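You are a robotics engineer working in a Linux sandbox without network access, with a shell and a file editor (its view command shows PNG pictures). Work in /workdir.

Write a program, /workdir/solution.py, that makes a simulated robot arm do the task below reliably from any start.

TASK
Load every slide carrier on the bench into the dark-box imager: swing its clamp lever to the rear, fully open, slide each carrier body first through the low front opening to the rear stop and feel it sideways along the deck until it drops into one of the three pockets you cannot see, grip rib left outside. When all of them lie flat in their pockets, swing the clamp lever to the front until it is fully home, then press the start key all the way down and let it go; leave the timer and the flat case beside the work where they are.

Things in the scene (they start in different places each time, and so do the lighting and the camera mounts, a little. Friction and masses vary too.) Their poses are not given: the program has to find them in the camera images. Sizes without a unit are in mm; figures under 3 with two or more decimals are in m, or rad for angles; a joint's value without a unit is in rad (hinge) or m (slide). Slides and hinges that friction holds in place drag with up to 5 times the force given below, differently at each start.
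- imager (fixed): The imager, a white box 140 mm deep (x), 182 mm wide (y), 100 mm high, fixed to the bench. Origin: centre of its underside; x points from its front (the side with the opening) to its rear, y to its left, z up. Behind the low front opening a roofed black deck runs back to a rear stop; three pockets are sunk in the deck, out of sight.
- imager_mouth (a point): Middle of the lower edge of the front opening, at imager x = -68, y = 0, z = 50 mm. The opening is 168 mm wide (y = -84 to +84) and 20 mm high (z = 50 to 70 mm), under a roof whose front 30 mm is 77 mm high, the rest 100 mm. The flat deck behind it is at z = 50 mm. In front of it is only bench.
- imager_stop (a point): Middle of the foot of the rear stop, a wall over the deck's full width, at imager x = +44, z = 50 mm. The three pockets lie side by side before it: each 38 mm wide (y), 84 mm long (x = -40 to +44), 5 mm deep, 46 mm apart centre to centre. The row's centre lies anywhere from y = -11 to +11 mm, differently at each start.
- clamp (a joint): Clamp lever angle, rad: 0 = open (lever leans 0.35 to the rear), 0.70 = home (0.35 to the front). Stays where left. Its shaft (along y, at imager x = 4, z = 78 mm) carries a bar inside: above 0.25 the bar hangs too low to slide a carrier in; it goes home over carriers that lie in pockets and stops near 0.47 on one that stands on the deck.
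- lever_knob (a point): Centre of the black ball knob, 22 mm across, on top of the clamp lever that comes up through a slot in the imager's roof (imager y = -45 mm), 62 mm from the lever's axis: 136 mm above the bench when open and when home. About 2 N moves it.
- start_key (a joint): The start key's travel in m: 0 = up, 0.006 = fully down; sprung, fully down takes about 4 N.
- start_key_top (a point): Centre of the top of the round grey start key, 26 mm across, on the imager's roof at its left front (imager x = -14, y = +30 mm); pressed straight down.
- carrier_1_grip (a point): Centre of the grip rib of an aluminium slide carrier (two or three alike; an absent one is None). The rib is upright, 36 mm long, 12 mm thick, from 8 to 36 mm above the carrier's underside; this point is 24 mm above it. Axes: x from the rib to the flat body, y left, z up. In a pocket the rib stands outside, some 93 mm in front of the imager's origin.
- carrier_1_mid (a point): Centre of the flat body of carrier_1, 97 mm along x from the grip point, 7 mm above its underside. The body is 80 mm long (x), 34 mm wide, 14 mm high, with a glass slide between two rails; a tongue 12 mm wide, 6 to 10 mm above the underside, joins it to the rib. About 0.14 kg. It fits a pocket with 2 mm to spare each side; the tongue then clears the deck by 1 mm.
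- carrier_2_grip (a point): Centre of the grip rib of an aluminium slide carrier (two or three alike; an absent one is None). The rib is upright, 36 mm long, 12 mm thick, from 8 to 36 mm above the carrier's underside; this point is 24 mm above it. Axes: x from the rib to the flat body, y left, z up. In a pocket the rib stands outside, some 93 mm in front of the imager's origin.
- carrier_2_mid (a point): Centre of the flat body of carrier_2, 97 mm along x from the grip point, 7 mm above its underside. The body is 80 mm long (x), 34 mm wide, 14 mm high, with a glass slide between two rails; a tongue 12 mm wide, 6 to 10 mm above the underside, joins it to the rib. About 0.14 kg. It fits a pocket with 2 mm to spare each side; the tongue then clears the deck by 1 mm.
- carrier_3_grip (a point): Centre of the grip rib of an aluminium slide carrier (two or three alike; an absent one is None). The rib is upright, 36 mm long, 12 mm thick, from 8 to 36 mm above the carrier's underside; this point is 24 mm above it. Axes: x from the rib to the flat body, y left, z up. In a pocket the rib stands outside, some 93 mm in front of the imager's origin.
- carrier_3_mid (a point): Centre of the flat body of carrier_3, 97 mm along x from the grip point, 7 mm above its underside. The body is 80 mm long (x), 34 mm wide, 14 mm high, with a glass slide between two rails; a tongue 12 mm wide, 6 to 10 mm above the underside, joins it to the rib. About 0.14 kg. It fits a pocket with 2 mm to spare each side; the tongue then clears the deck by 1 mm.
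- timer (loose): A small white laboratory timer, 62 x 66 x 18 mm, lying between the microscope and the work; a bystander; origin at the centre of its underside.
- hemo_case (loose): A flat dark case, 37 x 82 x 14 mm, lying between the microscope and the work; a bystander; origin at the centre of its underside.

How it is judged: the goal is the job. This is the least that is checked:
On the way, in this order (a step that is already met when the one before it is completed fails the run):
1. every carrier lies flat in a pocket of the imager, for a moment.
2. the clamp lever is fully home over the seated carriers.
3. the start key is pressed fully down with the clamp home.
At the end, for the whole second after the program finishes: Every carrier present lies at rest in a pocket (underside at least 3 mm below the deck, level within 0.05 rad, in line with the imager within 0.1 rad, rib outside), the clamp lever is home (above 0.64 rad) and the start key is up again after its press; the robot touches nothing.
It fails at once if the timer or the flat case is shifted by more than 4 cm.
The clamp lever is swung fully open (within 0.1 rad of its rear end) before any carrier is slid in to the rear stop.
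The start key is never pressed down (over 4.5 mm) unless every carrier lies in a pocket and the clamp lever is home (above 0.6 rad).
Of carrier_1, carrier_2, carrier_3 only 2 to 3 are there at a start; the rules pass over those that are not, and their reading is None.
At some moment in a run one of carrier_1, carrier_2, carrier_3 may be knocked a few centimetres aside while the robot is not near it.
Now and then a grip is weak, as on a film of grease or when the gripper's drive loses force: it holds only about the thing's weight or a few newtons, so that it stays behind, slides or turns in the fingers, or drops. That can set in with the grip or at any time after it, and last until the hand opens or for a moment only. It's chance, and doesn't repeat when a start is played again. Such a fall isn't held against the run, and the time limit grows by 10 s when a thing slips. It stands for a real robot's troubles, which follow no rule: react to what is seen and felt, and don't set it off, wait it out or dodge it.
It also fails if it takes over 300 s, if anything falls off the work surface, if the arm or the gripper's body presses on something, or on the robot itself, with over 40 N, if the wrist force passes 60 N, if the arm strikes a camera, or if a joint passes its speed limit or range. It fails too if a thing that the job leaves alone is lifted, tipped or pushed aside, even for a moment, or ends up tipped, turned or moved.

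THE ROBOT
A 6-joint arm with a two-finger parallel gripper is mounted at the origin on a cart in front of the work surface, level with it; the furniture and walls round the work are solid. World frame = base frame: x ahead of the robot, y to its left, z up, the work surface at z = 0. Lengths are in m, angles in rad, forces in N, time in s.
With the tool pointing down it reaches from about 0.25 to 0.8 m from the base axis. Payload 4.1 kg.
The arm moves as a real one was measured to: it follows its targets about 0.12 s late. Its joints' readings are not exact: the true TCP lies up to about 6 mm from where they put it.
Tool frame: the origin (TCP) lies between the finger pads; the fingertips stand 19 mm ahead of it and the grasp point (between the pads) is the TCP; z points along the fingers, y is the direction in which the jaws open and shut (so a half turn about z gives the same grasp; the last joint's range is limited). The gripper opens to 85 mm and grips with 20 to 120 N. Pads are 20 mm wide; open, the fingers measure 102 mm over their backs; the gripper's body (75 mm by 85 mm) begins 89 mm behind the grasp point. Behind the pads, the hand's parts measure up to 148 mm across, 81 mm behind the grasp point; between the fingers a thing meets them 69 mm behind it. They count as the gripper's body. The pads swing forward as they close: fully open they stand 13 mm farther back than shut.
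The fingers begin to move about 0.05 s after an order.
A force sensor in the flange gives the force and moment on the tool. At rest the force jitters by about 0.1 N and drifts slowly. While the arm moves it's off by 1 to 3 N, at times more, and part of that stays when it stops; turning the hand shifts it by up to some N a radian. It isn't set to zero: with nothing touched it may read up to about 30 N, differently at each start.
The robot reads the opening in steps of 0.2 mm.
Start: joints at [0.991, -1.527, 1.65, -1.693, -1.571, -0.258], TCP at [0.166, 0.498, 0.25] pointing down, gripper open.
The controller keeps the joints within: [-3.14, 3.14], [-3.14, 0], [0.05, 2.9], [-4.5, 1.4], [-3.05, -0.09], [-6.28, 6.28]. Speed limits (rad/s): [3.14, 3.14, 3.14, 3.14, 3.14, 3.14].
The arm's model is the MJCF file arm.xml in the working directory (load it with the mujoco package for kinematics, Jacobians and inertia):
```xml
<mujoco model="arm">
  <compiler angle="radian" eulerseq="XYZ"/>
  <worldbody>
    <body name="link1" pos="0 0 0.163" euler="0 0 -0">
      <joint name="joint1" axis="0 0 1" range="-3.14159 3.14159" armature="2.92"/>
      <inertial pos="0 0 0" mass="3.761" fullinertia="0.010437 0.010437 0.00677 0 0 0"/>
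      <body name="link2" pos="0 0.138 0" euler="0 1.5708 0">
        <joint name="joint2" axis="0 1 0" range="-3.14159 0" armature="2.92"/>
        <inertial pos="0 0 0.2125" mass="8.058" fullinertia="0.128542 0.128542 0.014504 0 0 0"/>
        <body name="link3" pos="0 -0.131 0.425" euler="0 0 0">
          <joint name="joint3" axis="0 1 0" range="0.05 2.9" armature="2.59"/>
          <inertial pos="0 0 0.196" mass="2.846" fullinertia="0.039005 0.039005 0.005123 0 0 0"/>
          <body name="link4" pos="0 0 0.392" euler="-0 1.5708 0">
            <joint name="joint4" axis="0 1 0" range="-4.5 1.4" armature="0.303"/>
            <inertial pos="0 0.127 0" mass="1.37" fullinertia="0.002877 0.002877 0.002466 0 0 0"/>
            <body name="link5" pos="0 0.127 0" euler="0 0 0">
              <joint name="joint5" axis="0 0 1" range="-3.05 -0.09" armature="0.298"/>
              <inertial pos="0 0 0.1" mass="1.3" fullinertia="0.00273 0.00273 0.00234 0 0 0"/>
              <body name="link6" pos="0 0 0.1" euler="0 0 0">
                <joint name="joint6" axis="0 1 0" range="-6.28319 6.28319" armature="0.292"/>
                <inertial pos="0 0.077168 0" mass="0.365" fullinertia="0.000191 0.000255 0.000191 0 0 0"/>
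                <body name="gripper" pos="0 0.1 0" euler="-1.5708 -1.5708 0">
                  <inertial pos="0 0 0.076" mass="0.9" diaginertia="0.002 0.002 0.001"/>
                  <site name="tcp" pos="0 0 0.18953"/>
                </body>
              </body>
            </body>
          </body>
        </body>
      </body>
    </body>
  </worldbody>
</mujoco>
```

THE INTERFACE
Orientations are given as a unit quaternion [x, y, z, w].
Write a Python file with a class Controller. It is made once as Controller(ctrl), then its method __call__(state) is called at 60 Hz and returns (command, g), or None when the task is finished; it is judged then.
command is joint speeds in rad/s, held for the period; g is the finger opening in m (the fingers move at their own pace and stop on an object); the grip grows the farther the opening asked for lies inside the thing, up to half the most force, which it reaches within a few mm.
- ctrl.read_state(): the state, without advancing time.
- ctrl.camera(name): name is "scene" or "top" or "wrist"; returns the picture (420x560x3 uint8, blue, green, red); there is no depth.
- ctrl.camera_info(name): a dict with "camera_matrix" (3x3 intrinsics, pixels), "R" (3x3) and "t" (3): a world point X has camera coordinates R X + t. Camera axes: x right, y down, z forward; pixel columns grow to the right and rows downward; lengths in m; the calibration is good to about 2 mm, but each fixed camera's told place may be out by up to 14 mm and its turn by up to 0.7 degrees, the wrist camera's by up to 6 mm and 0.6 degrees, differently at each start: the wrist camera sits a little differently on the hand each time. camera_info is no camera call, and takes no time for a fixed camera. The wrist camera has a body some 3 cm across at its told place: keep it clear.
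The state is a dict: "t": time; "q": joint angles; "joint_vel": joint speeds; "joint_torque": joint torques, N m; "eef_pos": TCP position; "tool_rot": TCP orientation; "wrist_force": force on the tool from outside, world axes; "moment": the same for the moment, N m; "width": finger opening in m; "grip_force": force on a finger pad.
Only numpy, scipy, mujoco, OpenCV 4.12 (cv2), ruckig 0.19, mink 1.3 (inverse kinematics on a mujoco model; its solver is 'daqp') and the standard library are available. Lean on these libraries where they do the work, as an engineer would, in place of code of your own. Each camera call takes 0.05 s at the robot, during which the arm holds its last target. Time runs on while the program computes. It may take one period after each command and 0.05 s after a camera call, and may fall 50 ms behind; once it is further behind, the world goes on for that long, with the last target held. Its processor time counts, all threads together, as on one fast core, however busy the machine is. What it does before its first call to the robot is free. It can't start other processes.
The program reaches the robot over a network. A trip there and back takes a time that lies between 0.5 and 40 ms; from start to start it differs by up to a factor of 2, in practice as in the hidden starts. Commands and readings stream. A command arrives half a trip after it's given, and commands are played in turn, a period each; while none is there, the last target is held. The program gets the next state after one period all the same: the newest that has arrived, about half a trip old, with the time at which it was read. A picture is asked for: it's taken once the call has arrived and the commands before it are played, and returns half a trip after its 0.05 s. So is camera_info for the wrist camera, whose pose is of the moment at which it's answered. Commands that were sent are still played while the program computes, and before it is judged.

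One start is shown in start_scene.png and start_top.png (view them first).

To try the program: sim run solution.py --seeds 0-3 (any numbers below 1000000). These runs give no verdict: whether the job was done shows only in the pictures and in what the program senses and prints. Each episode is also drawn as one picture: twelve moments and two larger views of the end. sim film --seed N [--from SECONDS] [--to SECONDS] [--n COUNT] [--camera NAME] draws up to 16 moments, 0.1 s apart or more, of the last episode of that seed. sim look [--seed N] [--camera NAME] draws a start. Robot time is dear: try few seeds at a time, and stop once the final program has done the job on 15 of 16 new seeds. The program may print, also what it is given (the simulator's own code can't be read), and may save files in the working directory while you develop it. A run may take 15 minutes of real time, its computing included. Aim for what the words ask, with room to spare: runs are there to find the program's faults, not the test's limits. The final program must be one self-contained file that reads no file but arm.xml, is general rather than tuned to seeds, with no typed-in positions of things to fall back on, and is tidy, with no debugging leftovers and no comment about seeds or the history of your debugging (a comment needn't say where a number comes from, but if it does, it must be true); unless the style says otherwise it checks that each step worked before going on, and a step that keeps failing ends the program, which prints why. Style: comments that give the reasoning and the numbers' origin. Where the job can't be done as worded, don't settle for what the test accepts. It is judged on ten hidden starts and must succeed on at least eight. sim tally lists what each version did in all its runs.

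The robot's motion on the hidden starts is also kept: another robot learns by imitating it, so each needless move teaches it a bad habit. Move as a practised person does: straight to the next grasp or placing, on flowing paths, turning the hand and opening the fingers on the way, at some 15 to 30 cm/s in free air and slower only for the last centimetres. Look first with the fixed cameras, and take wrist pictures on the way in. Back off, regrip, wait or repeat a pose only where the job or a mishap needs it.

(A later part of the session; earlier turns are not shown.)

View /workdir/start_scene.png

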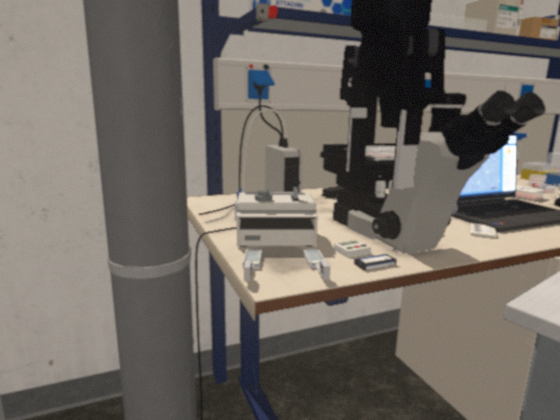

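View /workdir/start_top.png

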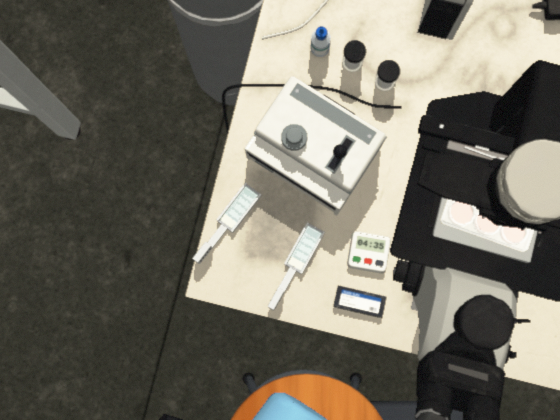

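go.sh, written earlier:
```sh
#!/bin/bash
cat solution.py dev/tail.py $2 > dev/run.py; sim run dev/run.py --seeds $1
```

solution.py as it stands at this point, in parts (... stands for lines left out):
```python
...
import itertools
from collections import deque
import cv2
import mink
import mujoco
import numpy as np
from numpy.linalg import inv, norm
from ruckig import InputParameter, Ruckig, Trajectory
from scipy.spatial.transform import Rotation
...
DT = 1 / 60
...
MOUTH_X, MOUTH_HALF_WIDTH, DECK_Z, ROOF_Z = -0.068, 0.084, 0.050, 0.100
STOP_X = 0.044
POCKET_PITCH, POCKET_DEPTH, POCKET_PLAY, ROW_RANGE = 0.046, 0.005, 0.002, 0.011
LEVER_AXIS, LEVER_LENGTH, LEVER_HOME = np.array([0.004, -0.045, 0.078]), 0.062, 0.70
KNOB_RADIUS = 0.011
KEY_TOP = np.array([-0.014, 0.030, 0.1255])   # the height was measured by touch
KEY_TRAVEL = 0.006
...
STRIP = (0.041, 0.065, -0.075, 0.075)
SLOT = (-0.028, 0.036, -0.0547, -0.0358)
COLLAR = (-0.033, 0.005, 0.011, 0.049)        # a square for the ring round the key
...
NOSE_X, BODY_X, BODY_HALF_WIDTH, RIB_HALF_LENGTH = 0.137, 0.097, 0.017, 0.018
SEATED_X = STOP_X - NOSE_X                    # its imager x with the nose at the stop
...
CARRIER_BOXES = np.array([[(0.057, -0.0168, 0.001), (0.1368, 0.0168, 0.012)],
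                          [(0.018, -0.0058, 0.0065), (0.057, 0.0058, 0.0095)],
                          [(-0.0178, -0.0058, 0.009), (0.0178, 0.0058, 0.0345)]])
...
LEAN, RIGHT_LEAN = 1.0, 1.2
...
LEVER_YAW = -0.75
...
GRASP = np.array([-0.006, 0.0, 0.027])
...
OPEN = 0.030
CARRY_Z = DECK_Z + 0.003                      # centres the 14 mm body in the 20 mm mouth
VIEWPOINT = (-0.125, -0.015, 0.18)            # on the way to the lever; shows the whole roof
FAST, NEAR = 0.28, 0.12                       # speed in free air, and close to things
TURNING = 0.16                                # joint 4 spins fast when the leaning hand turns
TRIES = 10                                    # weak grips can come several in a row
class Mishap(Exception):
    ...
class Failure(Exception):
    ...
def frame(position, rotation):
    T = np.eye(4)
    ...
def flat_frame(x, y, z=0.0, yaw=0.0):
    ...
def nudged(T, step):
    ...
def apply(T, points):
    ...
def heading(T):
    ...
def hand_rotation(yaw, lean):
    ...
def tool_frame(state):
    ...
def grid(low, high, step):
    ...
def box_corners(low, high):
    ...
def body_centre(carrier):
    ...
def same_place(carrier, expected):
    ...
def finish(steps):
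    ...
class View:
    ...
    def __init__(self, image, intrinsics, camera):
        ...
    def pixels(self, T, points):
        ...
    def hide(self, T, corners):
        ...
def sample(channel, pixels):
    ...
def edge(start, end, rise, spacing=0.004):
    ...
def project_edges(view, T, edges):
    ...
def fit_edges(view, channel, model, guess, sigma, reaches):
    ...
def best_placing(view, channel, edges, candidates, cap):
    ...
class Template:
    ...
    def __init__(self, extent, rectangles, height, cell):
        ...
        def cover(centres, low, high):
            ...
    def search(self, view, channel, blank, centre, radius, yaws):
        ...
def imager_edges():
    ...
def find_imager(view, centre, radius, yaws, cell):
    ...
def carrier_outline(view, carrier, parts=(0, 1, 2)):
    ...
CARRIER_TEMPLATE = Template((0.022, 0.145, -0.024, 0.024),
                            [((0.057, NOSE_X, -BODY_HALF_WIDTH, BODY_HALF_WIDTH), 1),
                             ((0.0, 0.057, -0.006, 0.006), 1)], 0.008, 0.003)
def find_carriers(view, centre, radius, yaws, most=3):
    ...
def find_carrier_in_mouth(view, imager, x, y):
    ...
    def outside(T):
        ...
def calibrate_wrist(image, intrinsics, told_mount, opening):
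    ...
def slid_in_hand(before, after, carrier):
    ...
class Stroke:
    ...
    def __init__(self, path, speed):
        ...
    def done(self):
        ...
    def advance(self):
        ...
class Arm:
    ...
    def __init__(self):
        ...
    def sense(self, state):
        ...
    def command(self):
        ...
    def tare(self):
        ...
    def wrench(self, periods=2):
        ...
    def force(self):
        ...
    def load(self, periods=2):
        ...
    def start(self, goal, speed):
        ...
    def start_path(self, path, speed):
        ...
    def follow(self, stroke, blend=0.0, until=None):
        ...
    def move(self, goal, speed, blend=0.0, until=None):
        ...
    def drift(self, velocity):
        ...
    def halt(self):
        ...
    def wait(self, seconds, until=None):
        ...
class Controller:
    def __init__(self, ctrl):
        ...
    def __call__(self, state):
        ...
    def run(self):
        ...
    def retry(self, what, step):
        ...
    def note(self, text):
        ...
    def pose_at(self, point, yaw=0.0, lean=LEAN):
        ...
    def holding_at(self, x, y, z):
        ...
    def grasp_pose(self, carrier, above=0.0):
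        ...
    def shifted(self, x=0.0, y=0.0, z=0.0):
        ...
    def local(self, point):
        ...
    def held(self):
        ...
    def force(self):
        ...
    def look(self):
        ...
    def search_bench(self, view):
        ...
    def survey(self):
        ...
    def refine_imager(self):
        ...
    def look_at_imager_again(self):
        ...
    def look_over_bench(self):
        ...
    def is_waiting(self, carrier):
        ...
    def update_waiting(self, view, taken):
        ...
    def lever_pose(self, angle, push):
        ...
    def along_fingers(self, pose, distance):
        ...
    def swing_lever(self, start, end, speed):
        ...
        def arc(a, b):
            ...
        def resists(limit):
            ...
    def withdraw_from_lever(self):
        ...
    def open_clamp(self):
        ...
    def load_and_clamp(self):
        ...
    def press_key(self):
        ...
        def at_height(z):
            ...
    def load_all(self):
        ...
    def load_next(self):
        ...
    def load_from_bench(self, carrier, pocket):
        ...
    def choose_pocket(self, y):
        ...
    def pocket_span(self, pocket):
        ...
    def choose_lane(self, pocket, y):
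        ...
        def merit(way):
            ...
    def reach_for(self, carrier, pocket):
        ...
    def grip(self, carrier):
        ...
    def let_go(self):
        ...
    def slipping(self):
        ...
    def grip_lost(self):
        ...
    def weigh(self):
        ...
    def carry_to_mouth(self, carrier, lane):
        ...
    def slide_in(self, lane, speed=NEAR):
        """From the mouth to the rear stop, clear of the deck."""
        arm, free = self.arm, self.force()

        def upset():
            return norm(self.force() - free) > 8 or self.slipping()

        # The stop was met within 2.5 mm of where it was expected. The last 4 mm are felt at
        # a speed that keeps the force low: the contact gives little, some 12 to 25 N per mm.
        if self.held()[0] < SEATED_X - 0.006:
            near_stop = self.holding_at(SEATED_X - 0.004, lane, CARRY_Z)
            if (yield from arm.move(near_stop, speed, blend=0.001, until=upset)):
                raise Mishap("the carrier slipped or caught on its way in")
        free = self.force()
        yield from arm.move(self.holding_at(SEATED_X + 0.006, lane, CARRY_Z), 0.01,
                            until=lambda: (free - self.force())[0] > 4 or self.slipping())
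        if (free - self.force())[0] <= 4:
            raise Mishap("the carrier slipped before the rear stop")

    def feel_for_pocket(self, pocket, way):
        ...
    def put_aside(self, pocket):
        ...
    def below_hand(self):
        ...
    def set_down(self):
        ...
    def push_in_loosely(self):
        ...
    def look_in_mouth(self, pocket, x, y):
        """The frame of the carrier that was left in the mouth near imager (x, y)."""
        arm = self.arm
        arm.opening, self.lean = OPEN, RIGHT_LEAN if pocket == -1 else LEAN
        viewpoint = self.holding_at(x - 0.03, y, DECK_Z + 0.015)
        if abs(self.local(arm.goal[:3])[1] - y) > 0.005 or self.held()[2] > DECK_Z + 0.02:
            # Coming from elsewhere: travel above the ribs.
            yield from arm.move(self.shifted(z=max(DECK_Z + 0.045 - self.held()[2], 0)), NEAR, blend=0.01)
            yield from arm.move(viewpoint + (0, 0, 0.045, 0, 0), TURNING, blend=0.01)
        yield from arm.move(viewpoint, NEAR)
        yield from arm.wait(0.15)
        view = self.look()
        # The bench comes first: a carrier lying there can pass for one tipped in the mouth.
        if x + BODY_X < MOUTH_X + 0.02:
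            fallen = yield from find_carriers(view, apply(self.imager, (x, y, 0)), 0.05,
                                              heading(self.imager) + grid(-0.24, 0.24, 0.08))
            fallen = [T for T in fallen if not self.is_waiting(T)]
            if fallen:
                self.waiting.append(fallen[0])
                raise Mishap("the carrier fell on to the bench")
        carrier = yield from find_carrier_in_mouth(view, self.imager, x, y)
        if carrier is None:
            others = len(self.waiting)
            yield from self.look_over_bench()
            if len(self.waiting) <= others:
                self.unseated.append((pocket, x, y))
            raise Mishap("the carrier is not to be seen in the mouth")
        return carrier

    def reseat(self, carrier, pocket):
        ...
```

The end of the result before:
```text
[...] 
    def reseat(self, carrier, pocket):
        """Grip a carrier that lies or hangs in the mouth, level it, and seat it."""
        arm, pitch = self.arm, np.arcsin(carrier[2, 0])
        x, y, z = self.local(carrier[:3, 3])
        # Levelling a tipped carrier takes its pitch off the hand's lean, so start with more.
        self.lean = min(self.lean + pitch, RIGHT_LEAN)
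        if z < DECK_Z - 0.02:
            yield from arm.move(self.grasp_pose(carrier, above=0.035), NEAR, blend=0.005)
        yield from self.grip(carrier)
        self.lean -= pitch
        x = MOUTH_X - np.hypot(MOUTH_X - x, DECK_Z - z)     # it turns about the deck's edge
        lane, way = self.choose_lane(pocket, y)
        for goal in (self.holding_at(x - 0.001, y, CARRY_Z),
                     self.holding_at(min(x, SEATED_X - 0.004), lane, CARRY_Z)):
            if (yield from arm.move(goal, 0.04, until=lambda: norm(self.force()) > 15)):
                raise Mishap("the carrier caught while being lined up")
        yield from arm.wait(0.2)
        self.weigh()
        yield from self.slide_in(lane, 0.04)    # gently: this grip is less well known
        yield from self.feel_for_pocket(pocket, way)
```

```bash
cd /workdir && python - <<'E'
s=open('solution.py').read()
a='''            yield from arm.move(self.shifted(z=max(DECK_Z + 0.045 - self.held()[2], 0)), NEAR, blend=0.01)
'''
b='''            rise = max(DECK_Z + 0.045 - self.held()[2], 0)
            yield from arm.move(self.shifted(z=rise), NEAR, blend=0.01)
'''
assert s.count(a)==1; s=s.replace(a,b)
a="The stop was met within 2.5 mm of where"
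assert s.count(a)==1; s=s.replace(a,"The stop was met within 3 mm of where")
open('solution.py','w').write(s)
E
awk 'length>104{print FILENAME": "FNR": "length}' solution.py; python -m pyflakes solution.py 2>&1 | head; sha256sum solution.py; sim run solution.py --seeds 30-33
```

```text
solution.py: 785: 105
solution.py: 1066: 105
solution.py:1024:18: local variable 'y' is assigned to but never used
53daced48f00c3d64fe7fe95da9a950d964cd274d44759b510027dca82fa5d70  solution.py
seed 30: ran (34.41 s)
  peaks (forces smoothed over 0.04 s; joint_speed as a share of its limit): {'wrist_N': 27.67, 'joint_speed': 0.69}
  printed:
    Done: 3 carriers seated, clamp home, start key pressed.
seed 31: ran (48.28 s)
  peaks (forces smoothed over 0.04 s; joint_speed as a share of its limit): {'wrist_N': 27.13, 'joint_speed': 0.67}
  printed:
    9.4 s: load a carrier: the grip gave way
    21.4 s: load a carrier: the carrier slipped or found no pocket
    24.4 s: load a carrier: the grip does not bear the carrier
    28.2 s: load a carrier: the carrier slipped before the rear stop
    Done: 3 carriers seated, clamp home, start key pressed.
seed 32: ran (30.93 s)
  peaks (forces smoothed over 0.04 s; joint_speed as a share of its limit): {'wrist_N': 28.15, 'joint_speed': 0.71}
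  printed:
    15.3 s: load a carrier: a carrier is missing
    16.9 s: load a carrier: a carrier is missing
    18.5 s: load a carrier: a carrier is missing
    20.1 s: load a carrier: a carrier is missing
    21.7 s: load a carrier: a carrier is missing
    23.3 s: load a carrier: a carrier is missing
    24.9 s: load a carrier: a carrier is missing
    26.4 s: load a carrier: a carrier is missing
    28.0 s: load a carrier: a carrier is missing
    29.6 s: load a carrier: a carrier is missing
    Stopped at 29.6 s: could not load a carrier in 10 tries
seed 33: ran (38.57 s)
  peaks (forces smoothed over 0.04 s; joint_speed as a share of its limit): {'wrist_N': 28.32, 'joint_speed': 0.7}
  printed:
    25.4 s: load a carrier: the carrier slipped or caught on its way in
    Done: 3 carriers seated, clamp home, start key pressed.
seed 30 drawn, picture: /workdir/pics/film_58_30.png
seed 31 drawn, picture: /workdir/pics/film_58_31.png
seed 32 drawn, picture: /workdir/pics/film_58_32.png
seed 33 drawn, picture: /workdir/pics/film_58_33.png
4 run
```

View /workdir/pics/film_58_32.png

```bash
cd /workdir && sim look --seed 32 --camera top; cat dev/tail.py dev/go.sh; ls data | tail -30; ls dev
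```

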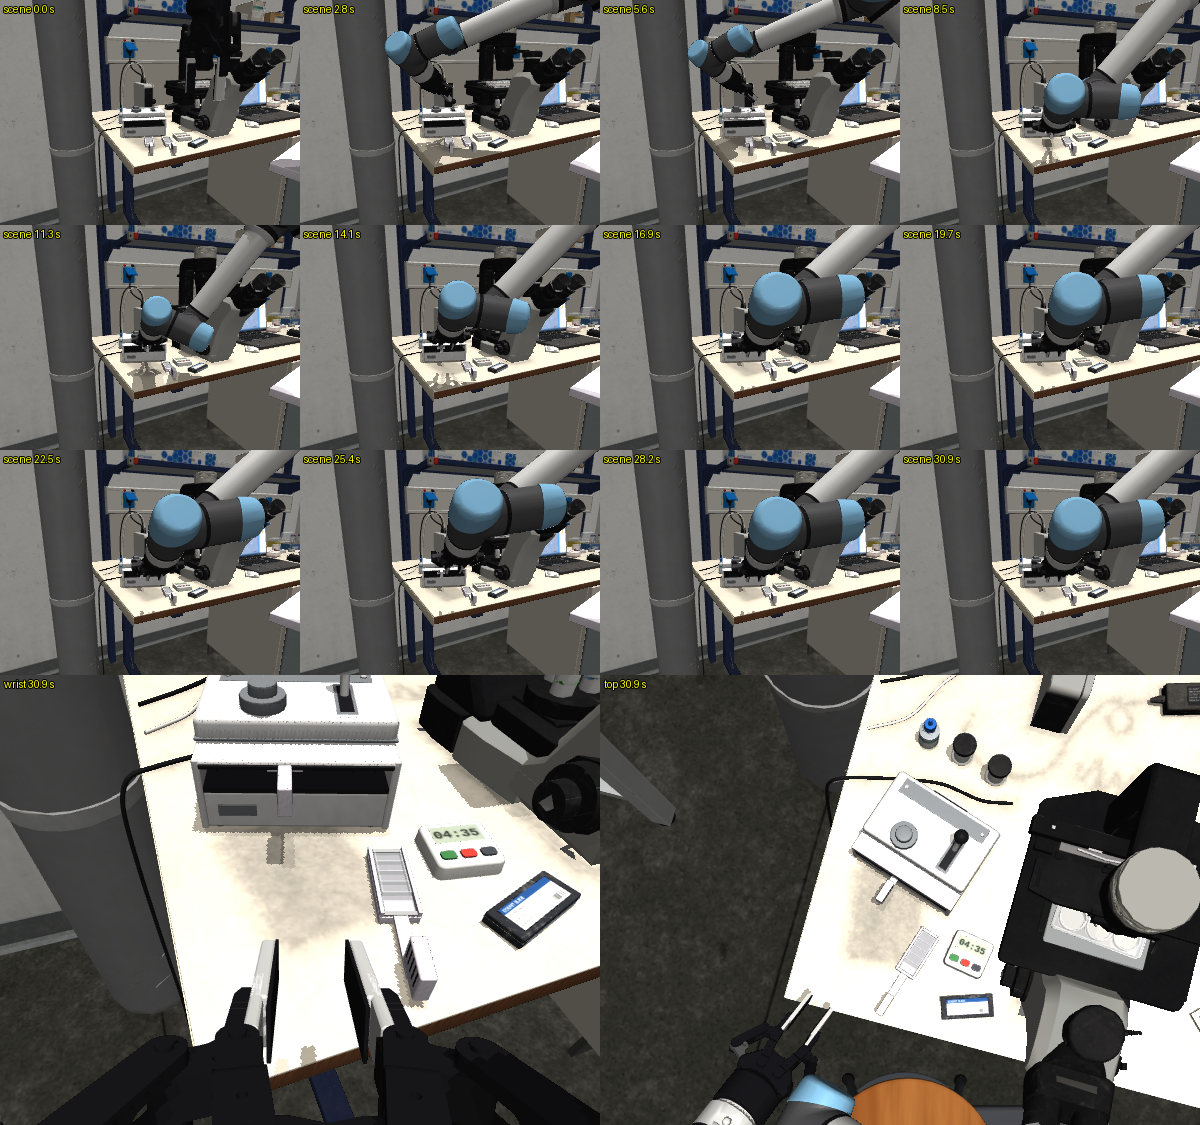

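```text
picture: /workdir/pics/look_3.png

# ---- dev harness ----
import pickle, sys, time
_Base=Controller; _ff=fit_edges; _sl=slid_in_hand; DBG=[]
def fit_edges(view,channel,model,guess,sigma,reaches):
    T,q=yield from _ff(view,channel,model,guess,sigma,reaches); DBG.append(round(float(q),2)); return T,q
def slid_in_hand(*a):
    r=_sl(*a); DBG.append('slid %.1f'%r); return r
INJECT=None
class Controller(_Base):
    def __init__(s,ctrl):
        super().__init__(ctrl); s.log=[]; s.pics=[]; s.name='/workdir/data/r_%d.pkl'%int(abs(ctrl.camera_info('top')['t'][0]*1e7)); s.tag=''; s.slow=0; s.inj={}
        cam=ctrl.camera
        class P:
            def __getattr__(_,n): return getattr(ctrl,n)
            def camera(_,n): s.im=cam(n); return s.im
        s.ctrl=P(); np.set_printoptions(precision=1,suppress=True)
    def look(s):
        v=super().look(); s.pics.append((s.tag,s.im,v.camera,s.arm.state)); return v
    def save(s): pickle.dump(dict(pics=s.pics,log=s.log,I=s.imager,K=s.intrinsics,H=s.mount,seated=s.seated),open(s.name,'wb'))
    def note(s,t): super().note(t); print('   dbg',DBG[-8:]); DBG.clear(); s.save()
    def swing_lever(s,a,b,v):
        r=yield from super().swing_lever(a,b,v); s.info.append('lever short %.3f'%r); return r
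    def slide_in(s,*l):
        yield from super().slide_in(*l); s.info.append('hang %.2f stop %+.1f'%(s.hanging,(s.held()[0]-SEATED_X)*1e3))
    def feel_for_pocket(s,p,w):
        t=s.arm.state['t']; yield from super().feel_for_pocket(p,w); s.info.append('p%d w%d row %.1f z %.1f (%.1fs)'%(p,w,s.row*1e3,s.held()[2]*1e3,s.arm.state['t']-t)); s.save()
    def reach_for(s,c,p):
        r=yield from super().reach_for(c,p); a=inv(s.imager)@r; s.info.append('pick(%.0f,%.0f,%.2f)'%(a[0,3]*1e3,a[1,3]*1e3,heading(a))); return r
    def survey(s):
        yield from super().survey(); s.info.append(str([tuple((s.local(T[:3,3])[:2]*1e3).round().astype(int).tolist()) for T in s.waiting]))
    def look_in_mouth(s,*a):
        r=yield from super().look_in_mouth(*a)
        print('   mouth',DBG[-1],None if r is None else (s.local(r[:3,3])*1e3,Rotation.from_matrix((inv(s.imager)@r)[:3,:3]).as_euler('ZYX')*1e3)); return r
    info=[]
    def __call__(s,st):
        r=super().__call__(st); g=s.job; names=[]
        while g is not None and hasattr(g,'gi_code'): names.append(g.gi_code.co_name); g=g.gi_yieldfrom
        names=[n for n in names if hasattr(_Base,n)]; s.tag=names[-1] if names else ''
        if r is None:
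            s.pics.append(('endtop',s.ctrl.camera('top'),None,st)); s.pics.append(('endscene',s.ctrl.camera('scene'),None,st)); s.save(); print(s.name,'z %.1f'%(s.imager[2,3]*1e3),' | '.join(s.info)); return None
        if INJECT: r=INJECT(s,st,r)
        s.log.append((st,s.arm.pose.copy(),r[1],s.tag)); return r
#!/bin/bash
cat solution.py dev/tail.py $2 > dev/run.py; sim run dev/run.py --seeds $1
cap_2999409.pkl
cap_3074765.pkl
cap_3228916.pkl
cap_3253891.pkl
cap_3268334.pkl
cap_3271446.pkl
cap_3366615.pkl
cap_3404586.pkl
cap_3409250.pkl
cap_3420510.pkl
cap_3429686.pkl
cap_3463294.pkl
ex_3409250.pkl
ey_2999409.pkl
ey_3268334.pkl
ey_3366615.pkl
ey_3404586.pkl
ey_3463294.pkl
inj1.pkl
r_2878000.pkl
r_2943733.pkl
r_3050285.pkl
r_3123865.pkl
r_3208692.pkl
r_3517295.pkl
run.pkl
run0.pkl
cap.py
clear.py
ed.py
ex1.py
ex2.py
ex3.py
ex4.py
geo.py
go.sh
i1.py
i2.py
i3.py
inj.py
m1.py
m2.py
m3.py
m4.py
m5.py
m6.py
m7.py
mkprobe.py
plot.py
replay.py
run.py
t1.py
t10.py
t11.py
t12.py
t13.py
t14.py
t15.py
t16.py
t17.py
t2.py
t3.py
t4.py
t5.py
t6.py
t7.py
t8.py
t9.py
tail.py
vis.py
```

View /workdir/pics/look_3.png

```bash
cd /workdir && cat dev/cap.py; ls data | wc -l; ls data | head -40; sim look --help | head -20; python -c "
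import cv2; print(cv2.imread('pics/look_3.png').shape)"
```

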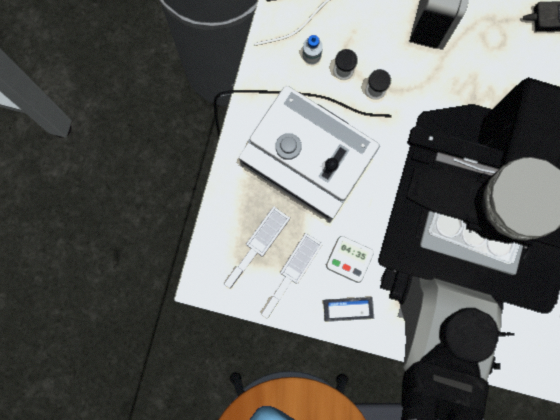

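```text
import numpy as np, pickle, time, os, glob
class Controller:
    def __init__(s, ctrl):
        s.c=ctrl
    def __call__(s, st):
        d={'st':st}
        for n in ('scene','top','wrist'):
            d[n]=(s.c.camera(n), s.c.camera_info(n))
        k=len(glob.glob('/workdir/data/cap_*.pkl'))
        name='/workdir/data/cap_%d.pkl'%int(abs(d['top'][1]['t'][0]*1e7))
        pickle.dump(d,open(name,'wb'))
        print(name); 
        np.set_printoptions(precision=4,suppress=True)
        for n in ('scene','top','wrist'):
            i=d[n][1]; R=np.array(i['R']); print(n, np.array(i['camera_matrix']).ravel(), -R.T@np.array(i['t']), R.ravel())
        print(st)
        return None
27
cap_2999409.pkl
cap_3074765.pkl
cap_3228916.pkl
cap_3253891.pkl
cap_3268334.pkl
cap_3271446.pkl
cap_3366615.pkl
cap_3404586.pkl
cap_3409250.pkl
cap_3420510.pkl
cap_3429686.pkl
cap_3463294.pkl
ex_3409250.pkl
ey_2999409.pkl
ey_3268334.pkl
ey_3366615.pkl
ey_3404586.pkl
ey_3463294.pkl
inj1.pkl
r_2878000.pkl
r_2943733.pkl
r_3050285.pkl
r_3123865.pkl
r_3208692.pkl
r_3517295.pkl
run.pkl
run0.pkl
usage: sim look [-h] [--seed SEED] [--camera CAMERA]

options:
  -h, --help       show this help message and exit
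  --seed SEED
  --camera CAMERA
(420, 560, 3)
```

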